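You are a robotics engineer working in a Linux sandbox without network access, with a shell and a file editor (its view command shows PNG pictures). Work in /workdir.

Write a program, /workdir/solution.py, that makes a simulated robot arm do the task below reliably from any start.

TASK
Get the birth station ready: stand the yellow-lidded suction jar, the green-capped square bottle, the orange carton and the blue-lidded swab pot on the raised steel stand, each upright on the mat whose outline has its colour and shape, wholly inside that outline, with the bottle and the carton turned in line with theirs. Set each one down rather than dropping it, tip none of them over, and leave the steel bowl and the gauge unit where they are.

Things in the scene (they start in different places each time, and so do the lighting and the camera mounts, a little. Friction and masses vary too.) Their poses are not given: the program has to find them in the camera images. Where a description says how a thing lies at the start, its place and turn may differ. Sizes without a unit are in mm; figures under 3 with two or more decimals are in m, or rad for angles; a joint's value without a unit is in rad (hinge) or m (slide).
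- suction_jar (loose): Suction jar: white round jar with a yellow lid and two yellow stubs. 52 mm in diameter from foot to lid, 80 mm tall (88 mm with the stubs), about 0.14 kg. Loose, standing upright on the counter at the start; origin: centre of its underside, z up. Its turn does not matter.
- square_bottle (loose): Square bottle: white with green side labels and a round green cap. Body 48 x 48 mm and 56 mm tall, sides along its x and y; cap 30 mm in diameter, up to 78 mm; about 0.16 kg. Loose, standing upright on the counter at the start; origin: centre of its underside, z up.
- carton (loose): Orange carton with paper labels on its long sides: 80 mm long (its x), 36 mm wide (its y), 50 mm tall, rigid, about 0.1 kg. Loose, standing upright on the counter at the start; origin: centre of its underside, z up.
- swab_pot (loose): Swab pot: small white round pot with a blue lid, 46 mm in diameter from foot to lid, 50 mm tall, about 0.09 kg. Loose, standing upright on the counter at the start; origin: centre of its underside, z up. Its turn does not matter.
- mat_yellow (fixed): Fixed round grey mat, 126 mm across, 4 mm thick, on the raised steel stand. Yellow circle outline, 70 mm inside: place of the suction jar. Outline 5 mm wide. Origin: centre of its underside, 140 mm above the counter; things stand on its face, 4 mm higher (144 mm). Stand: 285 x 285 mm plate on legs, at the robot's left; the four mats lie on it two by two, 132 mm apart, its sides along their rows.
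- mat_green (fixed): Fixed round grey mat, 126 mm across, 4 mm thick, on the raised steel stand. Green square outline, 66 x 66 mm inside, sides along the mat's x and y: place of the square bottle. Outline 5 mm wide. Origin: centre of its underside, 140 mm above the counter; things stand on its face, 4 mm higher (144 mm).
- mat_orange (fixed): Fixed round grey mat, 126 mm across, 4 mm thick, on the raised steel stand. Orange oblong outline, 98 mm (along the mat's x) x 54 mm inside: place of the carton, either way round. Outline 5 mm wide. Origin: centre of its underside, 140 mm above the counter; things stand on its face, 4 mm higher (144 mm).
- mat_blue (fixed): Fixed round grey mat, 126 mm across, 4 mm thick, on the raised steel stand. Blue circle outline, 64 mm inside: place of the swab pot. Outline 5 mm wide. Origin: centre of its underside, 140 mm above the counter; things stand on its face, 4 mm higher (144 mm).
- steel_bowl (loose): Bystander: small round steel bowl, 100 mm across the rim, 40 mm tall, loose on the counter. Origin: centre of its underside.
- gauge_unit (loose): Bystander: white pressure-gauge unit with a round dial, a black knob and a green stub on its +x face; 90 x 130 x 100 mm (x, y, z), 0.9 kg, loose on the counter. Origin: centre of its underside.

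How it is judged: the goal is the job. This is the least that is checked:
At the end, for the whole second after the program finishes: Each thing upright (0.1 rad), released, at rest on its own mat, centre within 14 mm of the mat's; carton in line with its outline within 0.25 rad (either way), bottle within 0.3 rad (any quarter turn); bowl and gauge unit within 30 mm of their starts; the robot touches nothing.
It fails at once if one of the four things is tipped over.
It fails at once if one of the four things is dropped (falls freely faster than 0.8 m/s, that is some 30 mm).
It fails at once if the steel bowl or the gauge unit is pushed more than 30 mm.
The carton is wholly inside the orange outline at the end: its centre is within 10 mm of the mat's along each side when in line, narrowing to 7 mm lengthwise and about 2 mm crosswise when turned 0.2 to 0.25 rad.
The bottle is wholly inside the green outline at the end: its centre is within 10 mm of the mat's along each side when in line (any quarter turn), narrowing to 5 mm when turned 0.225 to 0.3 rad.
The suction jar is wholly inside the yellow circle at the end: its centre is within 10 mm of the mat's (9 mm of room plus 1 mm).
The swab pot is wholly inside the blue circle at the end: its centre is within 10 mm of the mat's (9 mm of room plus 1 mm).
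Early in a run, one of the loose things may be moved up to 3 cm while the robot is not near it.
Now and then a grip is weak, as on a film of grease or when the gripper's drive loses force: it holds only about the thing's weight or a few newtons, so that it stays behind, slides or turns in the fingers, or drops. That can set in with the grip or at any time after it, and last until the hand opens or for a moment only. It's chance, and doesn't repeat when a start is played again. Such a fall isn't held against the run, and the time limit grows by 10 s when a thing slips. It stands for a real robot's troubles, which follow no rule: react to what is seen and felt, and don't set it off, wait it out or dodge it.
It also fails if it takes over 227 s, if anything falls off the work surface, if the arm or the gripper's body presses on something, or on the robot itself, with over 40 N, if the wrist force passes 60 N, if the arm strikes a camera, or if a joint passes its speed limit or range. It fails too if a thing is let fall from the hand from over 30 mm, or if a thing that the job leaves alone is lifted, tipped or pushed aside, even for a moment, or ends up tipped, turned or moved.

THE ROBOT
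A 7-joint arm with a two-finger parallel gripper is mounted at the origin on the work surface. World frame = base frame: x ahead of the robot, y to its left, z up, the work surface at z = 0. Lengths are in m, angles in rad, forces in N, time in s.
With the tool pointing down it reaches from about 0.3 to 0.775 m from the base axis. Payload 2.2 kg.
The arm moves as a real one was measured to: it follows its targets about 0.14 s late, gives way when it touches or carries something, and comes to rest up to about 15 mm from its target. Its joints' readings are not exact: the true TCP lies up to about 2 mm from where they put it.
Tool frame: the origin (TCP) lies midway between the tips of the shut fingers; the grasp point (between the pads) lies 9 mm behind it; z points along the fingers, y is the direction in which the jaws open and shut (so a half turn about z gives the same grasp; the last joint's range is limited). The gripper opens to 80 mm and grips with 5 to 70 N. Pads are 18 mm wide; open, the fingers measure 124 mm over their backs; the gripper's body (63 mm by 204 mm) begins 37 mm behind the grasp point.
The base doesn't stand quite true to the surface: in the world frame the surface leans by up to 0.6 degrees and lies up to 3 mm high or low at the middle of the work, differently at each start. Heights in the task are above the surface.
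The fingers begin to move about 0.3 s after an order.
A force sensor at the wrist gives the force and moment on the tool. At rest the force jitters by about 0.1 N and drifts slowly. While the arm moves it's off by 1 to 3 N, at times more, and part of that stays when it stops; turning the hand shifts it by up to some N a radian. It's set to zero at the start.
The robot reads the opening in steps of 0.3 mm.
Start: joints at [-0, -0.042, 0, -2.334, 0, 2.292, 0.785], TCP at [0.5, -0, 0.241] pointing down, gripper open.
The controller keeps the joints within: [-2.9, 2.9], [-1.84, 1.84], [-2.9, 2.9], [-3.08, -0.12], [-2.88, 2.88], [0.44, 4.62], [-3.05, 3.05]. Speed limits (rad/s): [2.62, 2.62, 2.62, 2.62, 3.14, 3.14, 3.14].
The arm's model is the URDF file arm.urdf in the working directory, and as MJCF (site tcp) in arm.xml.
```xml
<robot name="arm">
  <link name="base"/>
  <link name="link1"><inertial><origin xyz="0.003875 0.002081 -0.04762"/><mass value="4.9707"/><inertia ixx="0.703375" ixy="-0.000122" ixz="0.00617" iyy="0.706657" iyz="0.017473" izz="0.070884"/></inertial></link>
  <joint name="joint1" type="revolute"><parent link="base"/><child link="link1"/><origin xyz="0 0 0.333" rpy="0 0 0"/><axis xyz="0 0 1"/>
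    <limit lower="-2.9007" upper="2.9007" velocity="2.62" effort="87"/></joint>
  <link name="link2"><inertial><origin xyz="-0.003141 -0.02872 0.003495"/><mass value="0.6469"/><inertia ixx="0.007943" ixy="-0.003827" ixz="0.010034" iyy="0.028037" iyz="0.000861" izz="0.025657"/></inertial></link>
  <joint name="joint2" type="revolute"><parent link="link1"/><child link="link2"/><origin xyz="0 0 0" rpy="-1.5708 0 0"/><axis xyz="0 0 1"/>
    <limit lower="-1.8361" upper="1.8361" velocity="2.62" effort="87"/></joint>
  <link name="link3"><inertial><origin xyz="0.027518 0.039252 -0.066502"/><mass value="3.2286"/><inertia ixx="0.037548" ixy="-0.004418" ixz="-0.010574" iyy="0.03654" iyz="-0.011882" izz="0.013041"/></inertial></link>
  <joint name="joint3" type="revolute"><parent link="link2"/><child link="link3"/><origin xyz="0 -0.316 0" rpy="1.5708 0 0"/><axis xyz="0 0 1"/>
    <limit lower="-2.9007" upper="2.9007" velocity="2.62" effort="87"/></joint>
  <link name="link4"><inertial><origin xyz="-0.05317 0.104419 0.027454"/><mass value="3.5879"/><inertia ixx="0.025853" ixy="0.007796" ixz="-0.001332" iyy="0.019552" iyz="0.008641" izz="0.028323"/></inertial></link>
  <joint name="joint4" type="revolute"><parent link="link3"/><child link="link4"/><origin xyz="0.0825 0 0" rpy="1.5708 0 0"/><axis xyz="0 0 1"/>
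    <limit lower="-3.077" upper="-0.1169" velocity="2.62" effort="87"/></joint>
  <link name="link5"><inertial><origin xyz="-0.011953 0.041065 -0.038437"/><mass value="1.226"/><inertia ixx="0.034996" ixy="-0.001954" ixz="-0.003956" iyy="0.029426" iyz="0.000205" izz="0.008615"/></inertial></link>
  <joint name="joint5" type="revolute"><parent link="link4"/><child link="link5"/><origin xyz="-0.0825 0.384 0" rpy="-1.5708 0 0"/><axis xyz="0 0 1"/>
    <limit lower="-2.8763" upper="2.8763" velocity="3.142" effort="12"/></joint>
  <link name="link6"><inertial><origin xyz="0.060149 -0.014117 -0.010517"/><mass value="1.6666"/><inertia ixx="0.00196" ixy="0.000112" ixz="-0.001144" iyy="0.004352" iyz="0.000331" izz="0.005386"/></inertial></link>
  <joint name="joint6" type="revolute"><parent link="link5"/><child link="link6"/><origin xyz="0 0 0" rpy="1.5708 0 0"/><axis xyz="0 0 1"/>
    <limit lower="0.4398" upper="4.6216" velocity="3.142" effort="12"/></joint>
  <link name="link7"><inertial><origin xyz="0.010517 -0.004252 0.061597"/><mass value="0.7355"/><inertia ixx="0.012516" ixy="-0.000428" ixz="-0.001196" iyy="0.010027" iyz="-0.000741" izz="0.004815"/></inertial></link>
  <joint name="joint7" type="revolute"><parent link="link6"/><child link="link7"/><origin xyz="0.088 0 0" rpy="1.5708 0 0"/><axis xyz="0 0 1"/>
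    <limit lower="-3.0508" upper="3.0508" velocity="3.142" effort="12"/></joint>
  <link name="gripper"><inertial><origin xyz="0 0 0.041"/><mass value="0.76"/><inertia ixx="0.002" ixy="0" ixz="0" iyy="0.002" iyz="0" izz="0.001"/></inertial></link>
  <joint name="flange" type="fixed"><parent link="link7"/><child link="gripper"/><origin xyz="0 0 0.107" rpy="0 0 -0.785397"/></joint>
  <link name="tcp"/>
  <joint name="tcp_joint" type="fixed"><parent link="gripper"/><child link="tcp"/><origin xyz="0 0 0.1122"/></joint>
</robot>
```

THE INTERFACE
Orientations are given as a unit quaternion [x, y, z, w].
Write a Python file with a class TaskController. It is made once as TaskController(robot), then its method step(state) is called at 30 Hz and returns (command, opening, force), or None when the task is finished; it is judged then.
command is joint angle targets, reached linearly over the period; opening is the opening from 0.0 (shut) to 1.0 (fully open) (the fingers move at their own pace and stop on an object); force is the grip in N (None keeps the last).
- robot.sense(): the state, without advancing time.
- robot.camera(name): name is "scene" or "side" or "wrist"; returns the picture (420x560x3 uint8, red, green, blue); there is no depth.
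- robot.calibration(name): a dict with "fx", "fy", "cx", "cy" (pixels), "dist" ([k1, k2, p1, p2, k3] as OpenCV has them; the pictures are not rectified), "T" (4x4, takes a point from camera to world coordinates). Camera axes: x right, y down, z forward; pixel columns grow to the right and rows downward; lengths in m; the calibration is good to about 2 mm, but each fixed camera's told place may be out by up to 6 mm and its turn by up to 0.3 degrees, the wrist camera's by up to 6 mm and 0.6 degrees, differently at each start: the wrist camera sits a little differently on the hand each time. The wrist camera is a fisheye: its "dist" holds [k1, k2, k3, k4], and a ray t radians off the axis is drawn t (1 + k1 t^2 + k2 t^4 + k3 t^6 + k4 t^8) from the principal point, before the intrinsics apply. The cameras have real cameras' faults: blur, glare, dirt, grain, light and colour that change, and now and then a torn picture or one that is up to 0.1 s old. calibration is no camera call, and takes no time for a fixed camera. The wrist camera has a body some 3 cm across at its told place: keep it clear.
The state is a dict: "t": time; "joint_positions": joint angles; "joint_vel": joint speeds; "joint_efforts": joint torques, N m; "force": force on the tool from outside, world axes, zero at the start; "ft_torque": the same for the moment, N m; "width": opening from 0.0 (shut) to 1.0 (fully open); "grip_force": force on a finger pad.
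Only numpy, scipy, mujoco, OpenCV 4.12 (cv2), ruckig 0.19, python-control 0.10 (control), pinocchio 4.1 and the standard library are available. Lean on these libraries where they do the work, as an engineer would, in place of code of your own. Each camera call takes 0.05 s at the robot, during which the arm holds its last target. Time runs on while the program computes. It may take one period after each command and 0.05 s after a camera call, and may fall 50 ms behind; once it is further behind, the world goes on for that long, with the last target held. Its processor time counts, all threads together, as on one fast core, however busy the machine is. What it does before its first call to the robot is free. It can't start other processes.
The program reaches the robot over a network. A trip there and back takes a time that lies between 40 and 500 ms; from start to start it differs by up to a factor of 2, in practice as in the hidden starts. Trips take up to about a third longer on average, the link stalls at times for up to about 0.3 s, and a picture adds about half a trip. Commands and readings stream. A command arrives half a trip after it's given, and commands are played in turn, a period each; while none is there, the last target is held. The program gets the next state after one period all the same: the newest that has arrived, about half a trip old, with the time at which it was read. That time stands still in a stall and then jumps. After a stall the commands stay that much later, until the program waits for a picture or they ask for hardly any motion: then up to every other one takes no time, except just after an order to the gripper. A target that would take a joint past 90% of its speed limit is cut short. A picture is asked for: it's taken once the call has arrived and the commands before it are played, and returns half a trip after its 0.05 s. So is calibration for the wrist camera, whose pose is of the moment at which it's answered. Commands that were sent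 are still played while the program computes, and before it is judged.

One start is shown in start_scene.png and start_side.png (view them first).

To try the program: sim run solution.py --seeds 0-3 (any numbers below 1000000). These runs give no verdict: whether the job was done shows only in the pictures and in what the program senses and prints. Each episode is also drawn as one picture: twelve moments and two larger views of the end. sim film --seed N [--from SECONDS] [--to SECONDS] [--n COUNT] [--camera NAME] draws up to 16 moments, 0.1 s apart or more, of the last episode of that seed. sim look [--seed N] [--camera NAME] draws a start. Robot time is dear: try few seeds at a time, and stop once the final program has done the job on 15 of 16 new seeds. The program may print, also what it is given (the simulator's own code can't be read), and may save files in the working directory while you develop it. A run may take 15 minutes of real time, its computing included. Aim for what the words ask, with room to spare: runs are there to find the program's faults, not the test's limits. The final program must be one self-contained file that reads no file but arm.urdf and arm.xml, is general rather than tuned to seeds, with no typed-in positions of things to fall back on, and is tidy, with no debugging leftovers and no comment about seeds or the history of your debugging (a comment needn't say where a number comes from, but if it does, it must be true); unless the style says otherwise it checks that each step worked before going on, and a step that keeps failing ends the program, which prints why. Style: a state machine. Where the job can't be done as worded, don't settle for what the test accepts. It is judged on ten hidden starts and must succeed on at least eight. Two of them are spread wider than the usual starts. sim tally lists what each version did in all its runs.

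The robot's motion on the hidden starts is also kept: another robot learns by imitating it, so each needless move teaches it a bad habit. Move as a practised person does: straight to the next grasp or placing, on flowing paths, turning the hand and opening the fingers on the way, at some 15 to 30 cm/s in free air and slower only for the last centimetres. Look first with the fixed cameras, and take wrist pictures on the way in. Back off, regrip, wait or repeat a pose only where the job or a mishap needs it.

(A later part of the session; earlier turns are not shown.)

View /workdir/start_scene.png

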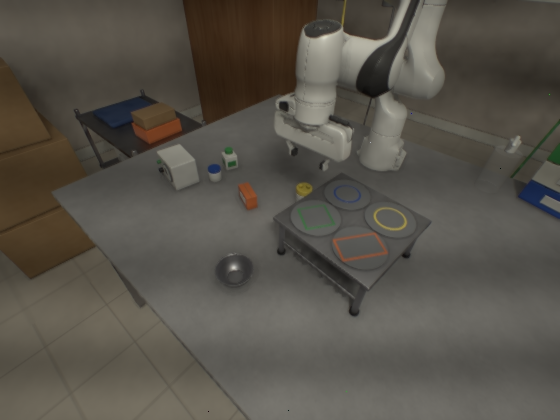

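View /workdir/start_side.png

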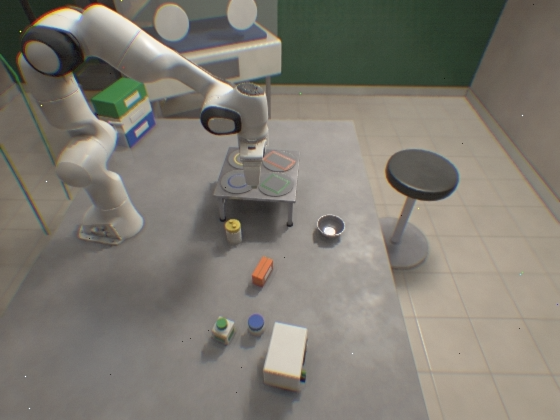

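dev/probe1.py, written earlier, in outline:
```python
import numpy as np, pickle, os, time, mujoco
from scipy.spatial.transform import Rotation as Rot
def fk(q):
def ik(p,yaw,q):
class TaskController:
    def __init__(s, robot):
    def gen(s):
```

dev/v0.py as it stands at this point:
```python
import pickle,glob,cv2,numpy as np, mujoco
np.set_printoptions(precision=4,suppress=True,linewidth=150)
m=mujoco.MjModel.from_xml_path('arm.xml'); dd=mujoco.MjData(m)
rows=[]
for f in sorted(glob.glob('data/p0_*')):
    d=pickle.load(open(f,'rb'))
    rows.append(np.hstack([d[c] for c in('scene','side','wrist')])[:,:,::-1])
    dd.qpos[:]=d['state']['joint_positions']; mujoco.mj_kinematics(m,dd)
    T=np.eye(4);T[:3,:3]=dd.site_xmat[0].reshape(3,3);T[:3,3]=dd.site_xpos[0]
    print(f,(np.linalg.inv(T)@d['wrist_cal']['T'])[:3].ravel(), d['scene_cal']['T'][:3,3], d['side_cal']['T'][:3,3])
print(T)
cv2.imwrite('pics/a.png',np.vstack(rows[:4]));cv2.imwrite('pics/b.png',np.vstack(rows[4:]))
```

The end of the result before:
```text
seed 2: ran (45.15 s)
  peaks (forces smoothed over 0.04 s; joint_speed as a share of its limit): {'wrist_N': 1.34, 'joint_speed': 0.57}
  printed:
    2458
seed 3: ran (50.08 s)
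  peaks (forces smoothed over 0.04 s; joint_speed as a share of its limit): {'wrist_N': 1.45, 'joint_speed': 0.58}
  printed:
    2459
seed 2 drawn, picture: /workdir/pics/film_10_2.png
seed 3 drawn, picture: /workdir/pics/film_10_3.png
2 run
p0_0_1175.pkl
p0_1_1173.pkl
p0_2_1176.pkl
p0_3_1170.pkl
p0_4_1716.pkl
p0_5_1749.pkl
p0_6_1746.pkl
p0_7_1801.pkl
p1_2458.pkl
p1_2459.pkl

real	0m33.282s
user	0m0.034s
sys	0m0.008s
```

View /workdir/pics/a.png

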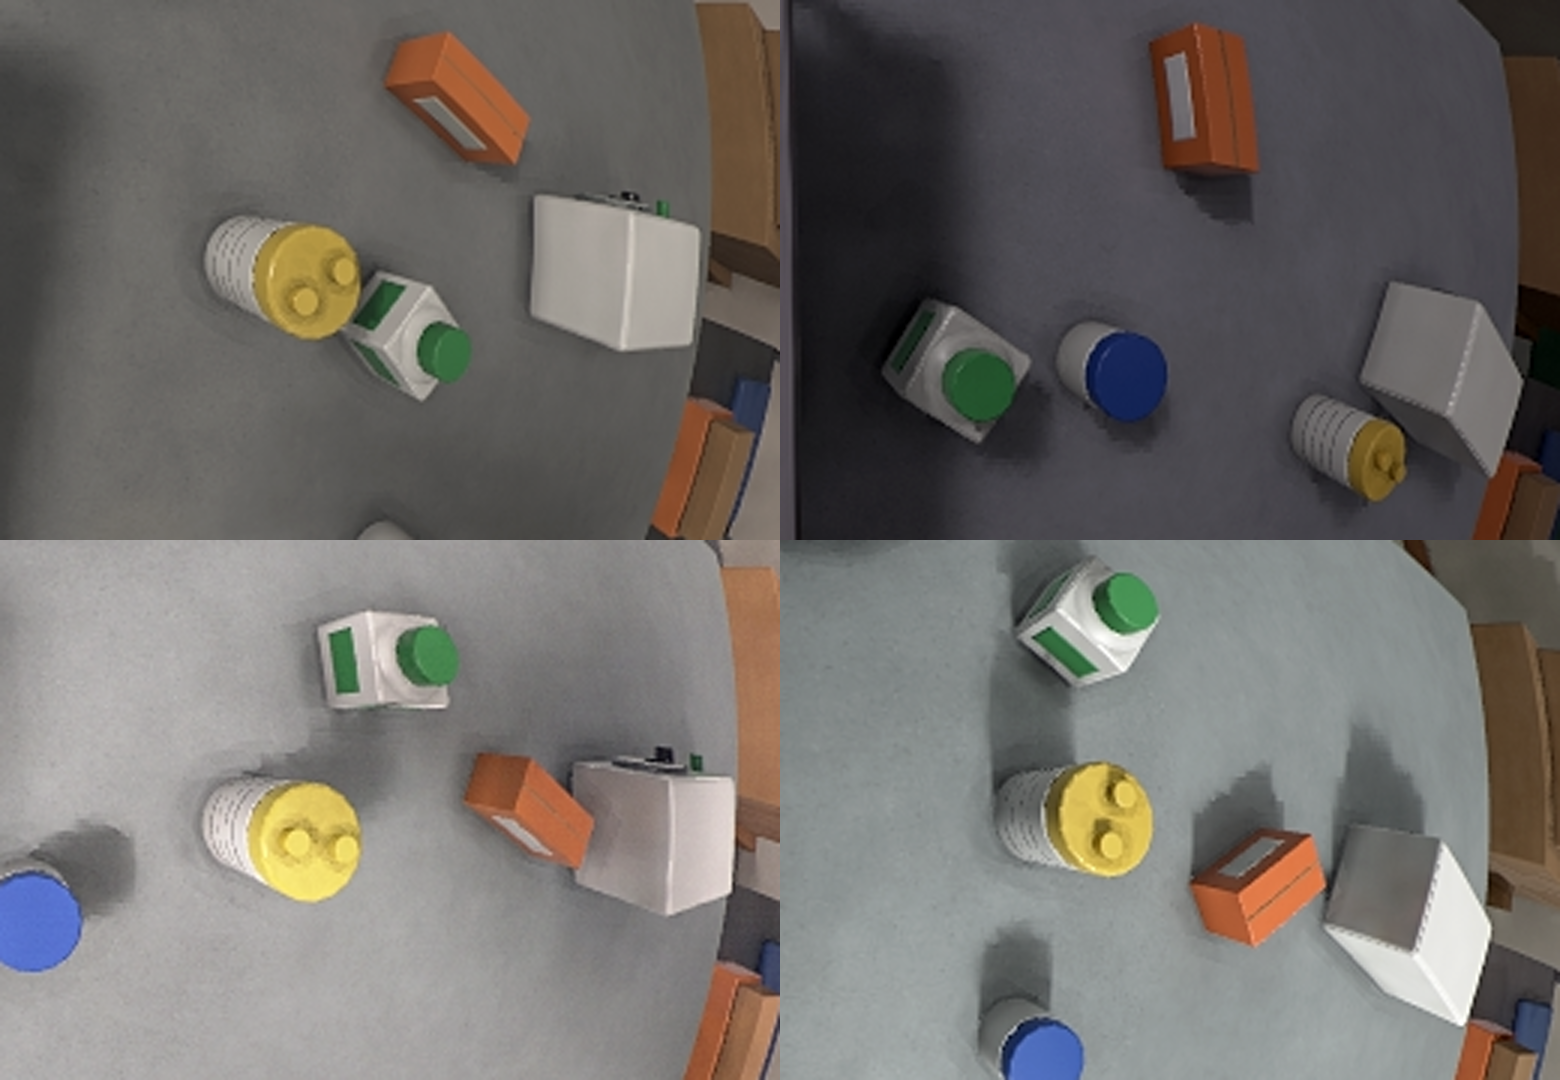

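```bash
cd /workdir; python -c "import matplotlib; print(matplotlib.__version__)"; cat > dev/plot.py <<'E'
import cv2,numpy as np
COL=[(200,0,0),(0,140,0),(0,0,220),(0,160,200),(200,0,200),(150,150,0),(0,0,0)]
def plot(panels,fn,W=1600,H=200):
    out=[]
    for title,series in panels:
        im=np.full((H,W,3),255,np.uint8)
        x0=min(np.min(s[0]) for s in series);x1=max(np.max(s[0]) for s in series)
        y0=min(np.min(s[1]) for s in series);y1=max(np.max(s[1]) for s in series)+1e-9
        X=lambda x:40+(x-x0)/(x1-x0)*(W-50);Y=lambda y:H-15-(y-y0)/(y1-y0)*(H-30)
        st=max(1,int((x1-x0)/25))
        for t in range(int(np.ceil(x0)),int(x1)+1,st):
            cv2.line(im,(int(X(t)),0),(int(X(t)),H),(230,230,230));cv2.putText(im,str(t),(int(X(t)),H-2),0,.35,(0,0,0))
        if y0<0<y1: cv2.line(im,(0,int(Y(0))),(W,int(Y(0))),(180,180,180))
        for k,(x,y) in enumerate(series):
            cv2.polylines(im,[np.c_[X(np.asarray(x)),Y(np.asarray(y))].astype(np.int32)],False,COL[k%7],1,cv2.LINE_AA)
        cv2.putText(im,'%s  [%.4g, %.4g]'%(title,y0,y1),(45,12),0,.45,(0,0,0)); im[-1]=0
        out.append(im)
    cv2.imwrite(fn,np.vstack(out))
E
cat > dev/v1.py <<'E'
import pickle,sys,numpy as np
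sys.path.insert(0,'dev')
from plot import plot
from probe1 import fk
np.set_printoptions(precision=4,suppress=True,linewidth=150)
log,pics,first,st0=pickle.load(open(sys.argv[1],'rb'))
t=np.array([l[0]['t'] for l in log]);q=np.array([l[0]['joint_positions'] for l in log]);c=np.array([l[1] for l in log])
F=np.array([l[0]['force'] for l in log]);w=np.array([l[0]['width'] for l in log]);o=np.array([l[2] for l in log])
i=np.arange(len(t))/30
P=np.array([fk(x)[0] for x in q]);C=np.array([fk(x)[0] for x in c])
k=15
plot([('t-i',[(i,t-i)]),('xyz',[(i,P[:,j]) for j in range(3)]+[(i,C[:,j]) for j in range(3)]),('err mm',[(i[k:],np.clip(1000*(P[k:,j]-C[:-k,j]),-20,20)) for j in range(3)]),
('qerr',[(i[k:],np.clip((q[k:,j]-c[:-k,j]),-.04,.04)) for j in range(4)]),('qerr',[(i[k:],np.clip((q[k:,j]-c[:-k,j]),-.06,.06)) for j in range(4,7)]),('F',[(i,F[:,j]) for j in range(3)]),('w',[(i,w),(i,o)])],'pics/a.png')
for n in range(1,len(c)-1):
    if np.all(c[n]==c[n-25]) and np.any(c[n+1]!=c[n]): print(round(i[n],1),(q[n]-c[n])*1000,(P[n]-C[n])*1000)
E
python dev/v1.py data/p1_2459.pkl;  python dev/v1.py data/p1_2458.pkl
```

View /workdir/pics/a.png

```text
3.11.2
2.5 [  4.3294  -7.2794  -2.4034 -18.1529   0.0102  11.0455  14.132 ] [-3.7762  2.1321 -2.7146]
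4.8 [  4.3313   5.9851  -2.4009   8.2055   0.0105 -13.863   13.8096] [-0.0889  1.0847 -1.3993]
6.8 [ 4.3313  5.636  -2.4005 -5.8199  0.009  18.5813 13.7803] [ 1.7844  0.6488 -4.1961]
10.0 [-11.5456 -11.5685   7.9802 -26.32     0.0095  22.8737 -20.8481] [-2.6648 -3.522  -3.4611]
12.6 [-11.5442   3.2979   7.9799   7.4129   0.0082 -17.3685 -20.6275] [-0.1322 -2.1545 -0.2338]
14.6 [-11.5448   8.2358   7.9804  -5.7658   0.0064  18.0933 -20.6256] [ 2.2554 -1.0871 -5.6417]
17.6 [  6.8409  39.4639  -8.081   27.6861   0.0122 -12.7065 -19.3389] [ 4.5251 -0.8736 -6.9285]
19.9 [  6.8438   0.7011  -8.0767   2.732    0.0176 -14.8995 -19.2042] [-2.0446 -0.2749 -0.6562]
21.9 [  6.842   12.966   -8.08    -0.7941   0.0093  16.3989 -19.0642] [ 2.1199 -0.4683 -4.3957]
25.4 [ -5.2238 -12.503    1.6943 -30.0937   0.0074  25.1826  10.669 ] [-2.3226 -3.2743 -3.4077]
28.9 [ -5.2187   3.5348   1.6932   8.4511   0.0053 -15.7507  10.4202] [-0.1091 -2.5846  0.0676]
31.9 [  2.5303  -2.136   -4.9015 -10.2123   0.0049  -4.7642 -19.7226] [-4.7873 -0.8071 -3.5468]
33.4 [  3.6579  12.4488  -4.8924  13.1747   0.0104 -13.5705 -18.4461] [ 0.2122 -0.8024 -3.55  ]
34.9 [ -3.8082  14.6053  -1.6932  16.6264   0.0043 -14.8572 -21.6625] [ 0.5272 -3.7416 -3.5517]
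2.5 [  4.1232  -7.3632  -2.3444 -18.2399   0.0068  11.0911  13.763 ] [-3.8136  2.0563 -2.7007]
4.8 [  4.1237   6.0898  -2.3422   8.0669   0.009  -13.643   13.72  ] [-0.1461  1.0141 -1.4944]
6.8 [ 4.1245  5.1638 -2.3474 -4.3596  0.0094 16.9434 13.6891] [ 1.9688  0.5083 -3.4132]
10.0 [-11.4999 -11.555    8.0063 -26.2132   0.0089  22.7751 -20.6105] [-2.6674 -3.4788 -3.429 ]
12.6 [-11.5019   3.298    8.0098   7.4165   0.0068 -17.3593 -20.5858] [-0.1471 -2.1166 -0.2316]
14.6 [-11.5028   8.3527   8.0103  -5.7053   0.0071  18.105  -20.583 ] [ 2.254  -1.0426 -5.6786]
17.6 [  6.843   39.4626  -8.0749  27.6804   0.011  -12.7007 -19.2273] [ 4.5243 -0.8703 -6.9297]
19.9 [  6.8464   0.8744  -8.0778   2.7256   0.0182 -14.7646 -19.2039] [-2.0534 -0.2734 -0.7198]
21.9 [  6.8421  17.1479  -8.081   -5.163    0.0067  22.9021 -19.061 ] [ 1.3626 -0.3781 -7.4692]
25.4 [ -5.3655 -12.5572   1.6798 -30.1054   0.0031  25.1167  10.3933] [-2.3057 -3.3798 -3.3824]
28.9 [ -5.3641   3.4966   1.678    8.4356   0.0067 -15.7629  10.3313] [-0.081  -2.6895  0.0854]
31.9 [  3.0137  -1.9928  -5.0624  -9.7963   0.0085  -4.9756 -19.3986] [-4.6638 -0.607  -3.4747]
33.4 [  4.1429  12.5851  -5.0623  13.5993   0.0074 -13.7867 -18.2426] [ 0.338  -0.6083 -3.4698]
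34.9 [ -3.3264  14.743   -2.1185  17.0465   0.0095 -15.0809 -21.6006] [ 0.6238 -3.7125 -3.4751]
```

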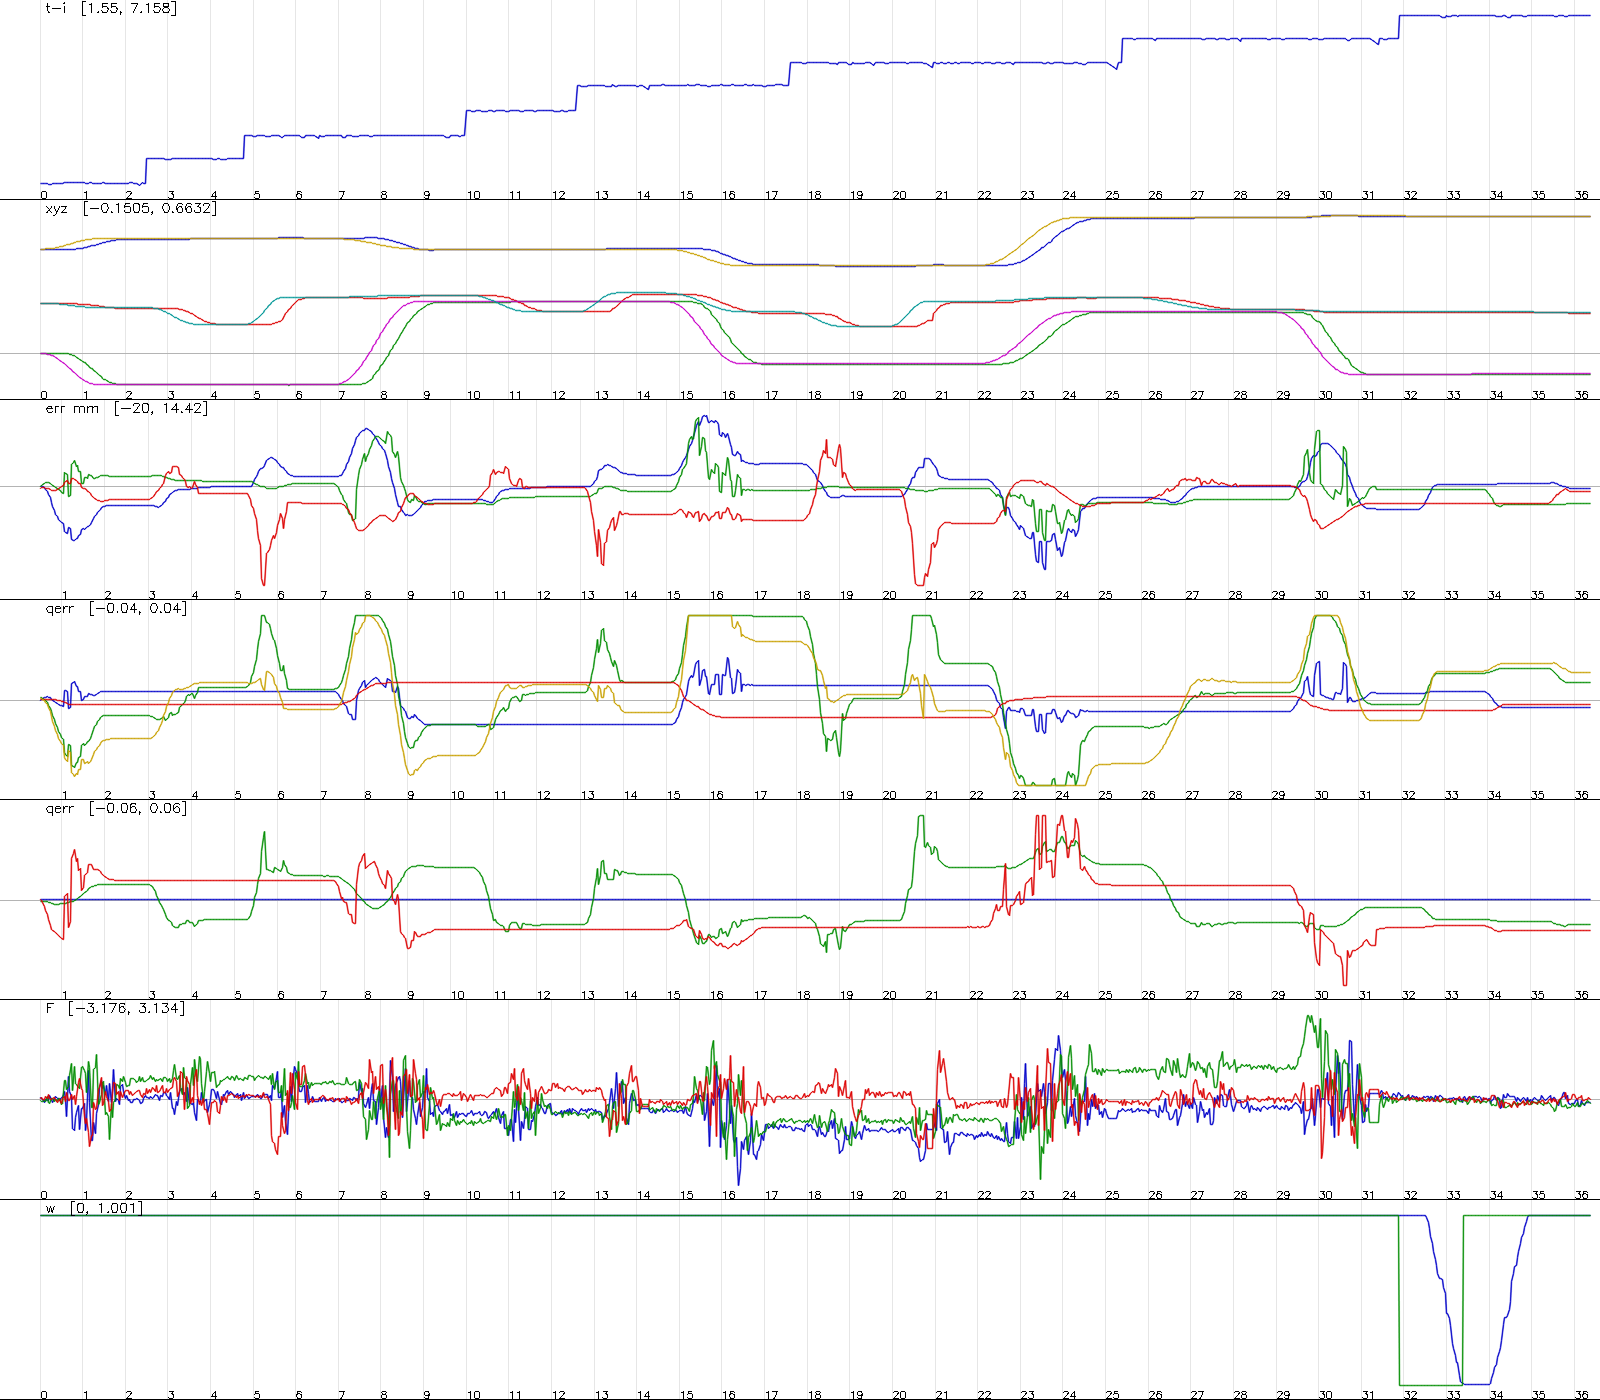

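```bash
cd /workdir; cat > dev/v2.py <<'E'
import pickle,sys,numpy as np,mujoco
sys.path.insert(0,'dev')
from probe1 import fk,m,dd
from plot import plot
np.set_printoptions(precision=3,suppress=True,linewidth=170)
rows=[]
for f in ['data/p1_2458.pkl','data/p1_2459.pkl']:
  log,pics,first,st0=pickle.load(open(f,'rb'))
  q=np.array([l[0]['joint_positions'] for l in log]);c=np.array([l[1] for l in log]);ef=np.array([l[0]['joint_efforts'] for l in log])
  for n in range(1,len(c)-1):
    if np.all(c[n]==c[n-25]) and np.any(c[n+1]!=c[n]):
        p,R,J=fk(q[n]); dd.qvel[:]=0; mujoco.mj_forward(m,dd); tau=ef[n-4:n+1].mean(0)-dd.qfrc_bias
        e=c[n]-q[n]; rows.append((e,J.copy(),tau,R))
        if '58' in f: print(tau, np.sign(q[n-12]-q[n-30]))
from scipy.optimize import least_squares
def K(x,J,R):
    J=J.copy(); r=-R[:,2]*x[9]; J[:3]+=np.cross(J[3:].T,r).T
    return np.diag(x[:7])+J.T@np.diag([x[7]]*3+[x[8]]*3)@J
r=least_squares(lambda x:np.concatenate([K(x,J,R)@e+x[10:17]-t for e,J,t,R in rows]),[40,30,50,25,35,25,10,400,15,.1]+[0]*7)
print(r.x, r.fun.reshape(-1,7).std(0))
x=np.array([40,30,50,25,35,25,10,750,15,.1122])
for xx in (r.x,x):
  print()
  for e,J,t,R in rows[:14]: print(K(xx,J,R)@e)
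E
python dev/v2.py
```

```text
[-0.452 -0.255 -0.156  1.425 -0.136 -0.031 -0.39 ] [-1.  1. -1.  1.  1. -1. -1.]
[-0.469 -0.545 -0.157  0.094 -0.155  0.505 -0.367] [ 1.  1. -1. -1.  1.  1. -1.]
[-0.461 -0.718 -0.168  0.507 -0.185 -0.454 -0.417] [-1. -1. -1.  1. -1. -1. -1.]
[ 0.473 -0.134 -0.392  1.589  0.2   -0.374  0.399] [ 1.  1. -1.  1. -1. -1.  1.]
[ 0.457 -0.322 -0.38  -0.06   0.229  0.583  0.36 ] [ 1.  1.  1. -1.  1.  1. -1.]
[ 0.479 -1.487 -0.388  0.971  0.206 -0.393  0.389] [ 1. -1. -1.  1.  1. -1.  1.]
[-0.613 -2.588  0.025 -0.205  0.267  0.592  0.37 ] [-1. -1.  1. -1.  1.  1.  1.]
[-0.606 -0.27   0.077  0.346  0.269  0.597  0.374] [ 1.  1. -1. -1.  1.  1. -1.]
[-0.631 -1.665  0.057  1.263  0.23  -0.369  0.383] [-1. -1. -1.  1. -1. -1.  1.]
[ 0.874 -0.318  0.537  1.575 -0.088 -0.498 -0.377] [ 1.  1. -1.  1. -1. -1. -1.]
[ 0.861 -0.208  0.518 -0.143 -0.108  0.512 -0.387] [ 1.  1.  1. -1. -1.  1. -1.]
[-0.42  -0.954  0.056  1.326  0.186  0.502  0.386] [-1. -1. -1. -1.  1.  1.  1.]
[-0.691 -1.372 -0.115  0.217  0.204  0.533  0.375] [1. 1. 1. 1. 1. 1. 1.]
[ 0.525 -1.432  0.54   0.05   0.19   0.522  0.366] [-1. -1.  1.  1.  1.  1.  1.]
[   45.425    27.891    44.26     24.823 -3658.94     24.686    10.229   401.446    14.439     0.123    -0.163    -0.007    -0.126    -0.059    -0.02     -0.031
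    -0.075] [0.101 0.088 0.077 0.051 0.043 0.02  0.017]

[-0.248 -0.392  0.045  1.412 -0.091 -0.017 -0.313]
[-0.254 -0.653  0.035  0.063 -0.089  0.518 -0.311]
[-0.254 -0.838  0.041  0.536 -0.073 -0.436 -0.312]
[ 0.713 -0.192 -0.168  1.645  0.192 -0.366  0.458]
[ 0.731 -0.332 -0.152 -0.021  0.185  0.606  0.456]
[ 0.729 -1.481 -0.153  1.025  0.18  -0.343  0.457]
[-0.486 -2.642  0.188 -0.232  0.228  0.616  0.457]
[-0.482 -0.347  0.186  0.286  0.287  0.593  0.456]
[-0.492 -1.758  0.195  1.255  0.182 -0.358  0.456]
[ 1.162 -0.365  0.73   1.605 -0.044 -0.448 -0.312]
[ 1.174 -0.231  0.734 -0.112 -0.058  0.525 -0.311]
[-0.121 -1.071  0.252  1.354  0.219  0.544  0.457]
[-0.378 -1.456  0.068  0.269  0.207  0.569  0.445]
[ 0.84  -1.516  0.718  0.112  0.221  0.573  0.458]

[-0.42  -0.932 -0.134  2.284 -0.132  0.24  -0.317]
[-0.427 -0.944 -0.148  0.176 -0.13   0.541 -0.315]
[-0.431 -1.536 -0.143  0.975 -0.128 -0.381 -0.315]
[ 1.019 -0.754  0.153  2.634  0.197 -0.072  0.463]
[ 1.046 -0.386  0.176 -0.011  0.183  0.615  0.46 ]
[ 1.047 -2.625  0.179  1.826  0.194 -0.222  0.462]
[-0.388 -3.713  0.294 -0.129  0.197  0.549  0.463]
[-0.379 -0.487  0.299  0.482  0.225  0.655  0.461]
[-0.402 -2.903  0.295  2.229  0.167 -0.188  0.462]
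[ 1.756 -1.086  1.274  2.467  0.001 -0.187 -0.317]
[ 1.778 -0.221  1.287 -0.141 -0.038  0.523 -0.317]
[ 0.135 -1.917  0.499  2.218  0.211  0.793  0.462]
[-0.294 -2.274  0.152  0.65   0.191  0.614  0.451]
[ 1.62  -2.332  1.459  0.425  0.248  0.589  0.462]
```

```bash
cd /workdir; cat > dev/v3.py <<'E'
import pickle,sys,numpy as np,mujoco
sys.path.insert(0,'dev')
from probe1 import fk,m,dd
import matplotlib; matplotlib.use('Agg'); import matplotlib.pyplot as plt
from scipy.interpolate import UnivariateSpline
from scipy.signal import savgol_filter
np.set_printoptions(precision=3,suppress=True,linewidth=170)
fig,ax=plt.subplots(4,2,figsize=(16,14));ax=ax.ravel()
for f in ['data/p1_2458.pkl','data/p1_2459.pkl']:
  log,pics,first,st0=pickle.load(open(f,'rb'))
  t=np.array([l[0]['t'] for l in log]); t,u=np.unique(t,return_index=True)
  q,v,ef=[np.array([log[i][0][k] for i in u]) for k in('joint_positions','joint_vel','joint_efforts')]
  a=np.gradient(v,t,axis=0); tau=[];G=[]
  for i in range(len(t)):
    dd.qpos[:]=q[i];dd.qvel[:]=v[i];dd.qacc[:]=a[i];mujoco.mj_inverse(m,dd);tau.append(ef[i]-dd.qfrc_inverse);G.append(dd.qfrc_bias.copy())
  tau=np.array(tau);G=np.array(G)
  for j in range(7): s=ax[j].scatter(np.sign(v[:,j])*np.sqrt(abs(v[:,j])),tau[:,j],c=G[:,j],s=6,cmap='jet');ax[j].grid(True)
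for j in range(7): plt.colorbar(ax[j].collections[0])
plt.tight_layout();plt.savefig('pics/a.png')
E
python dev/v3.py
```

View /workdir/pics/a.png

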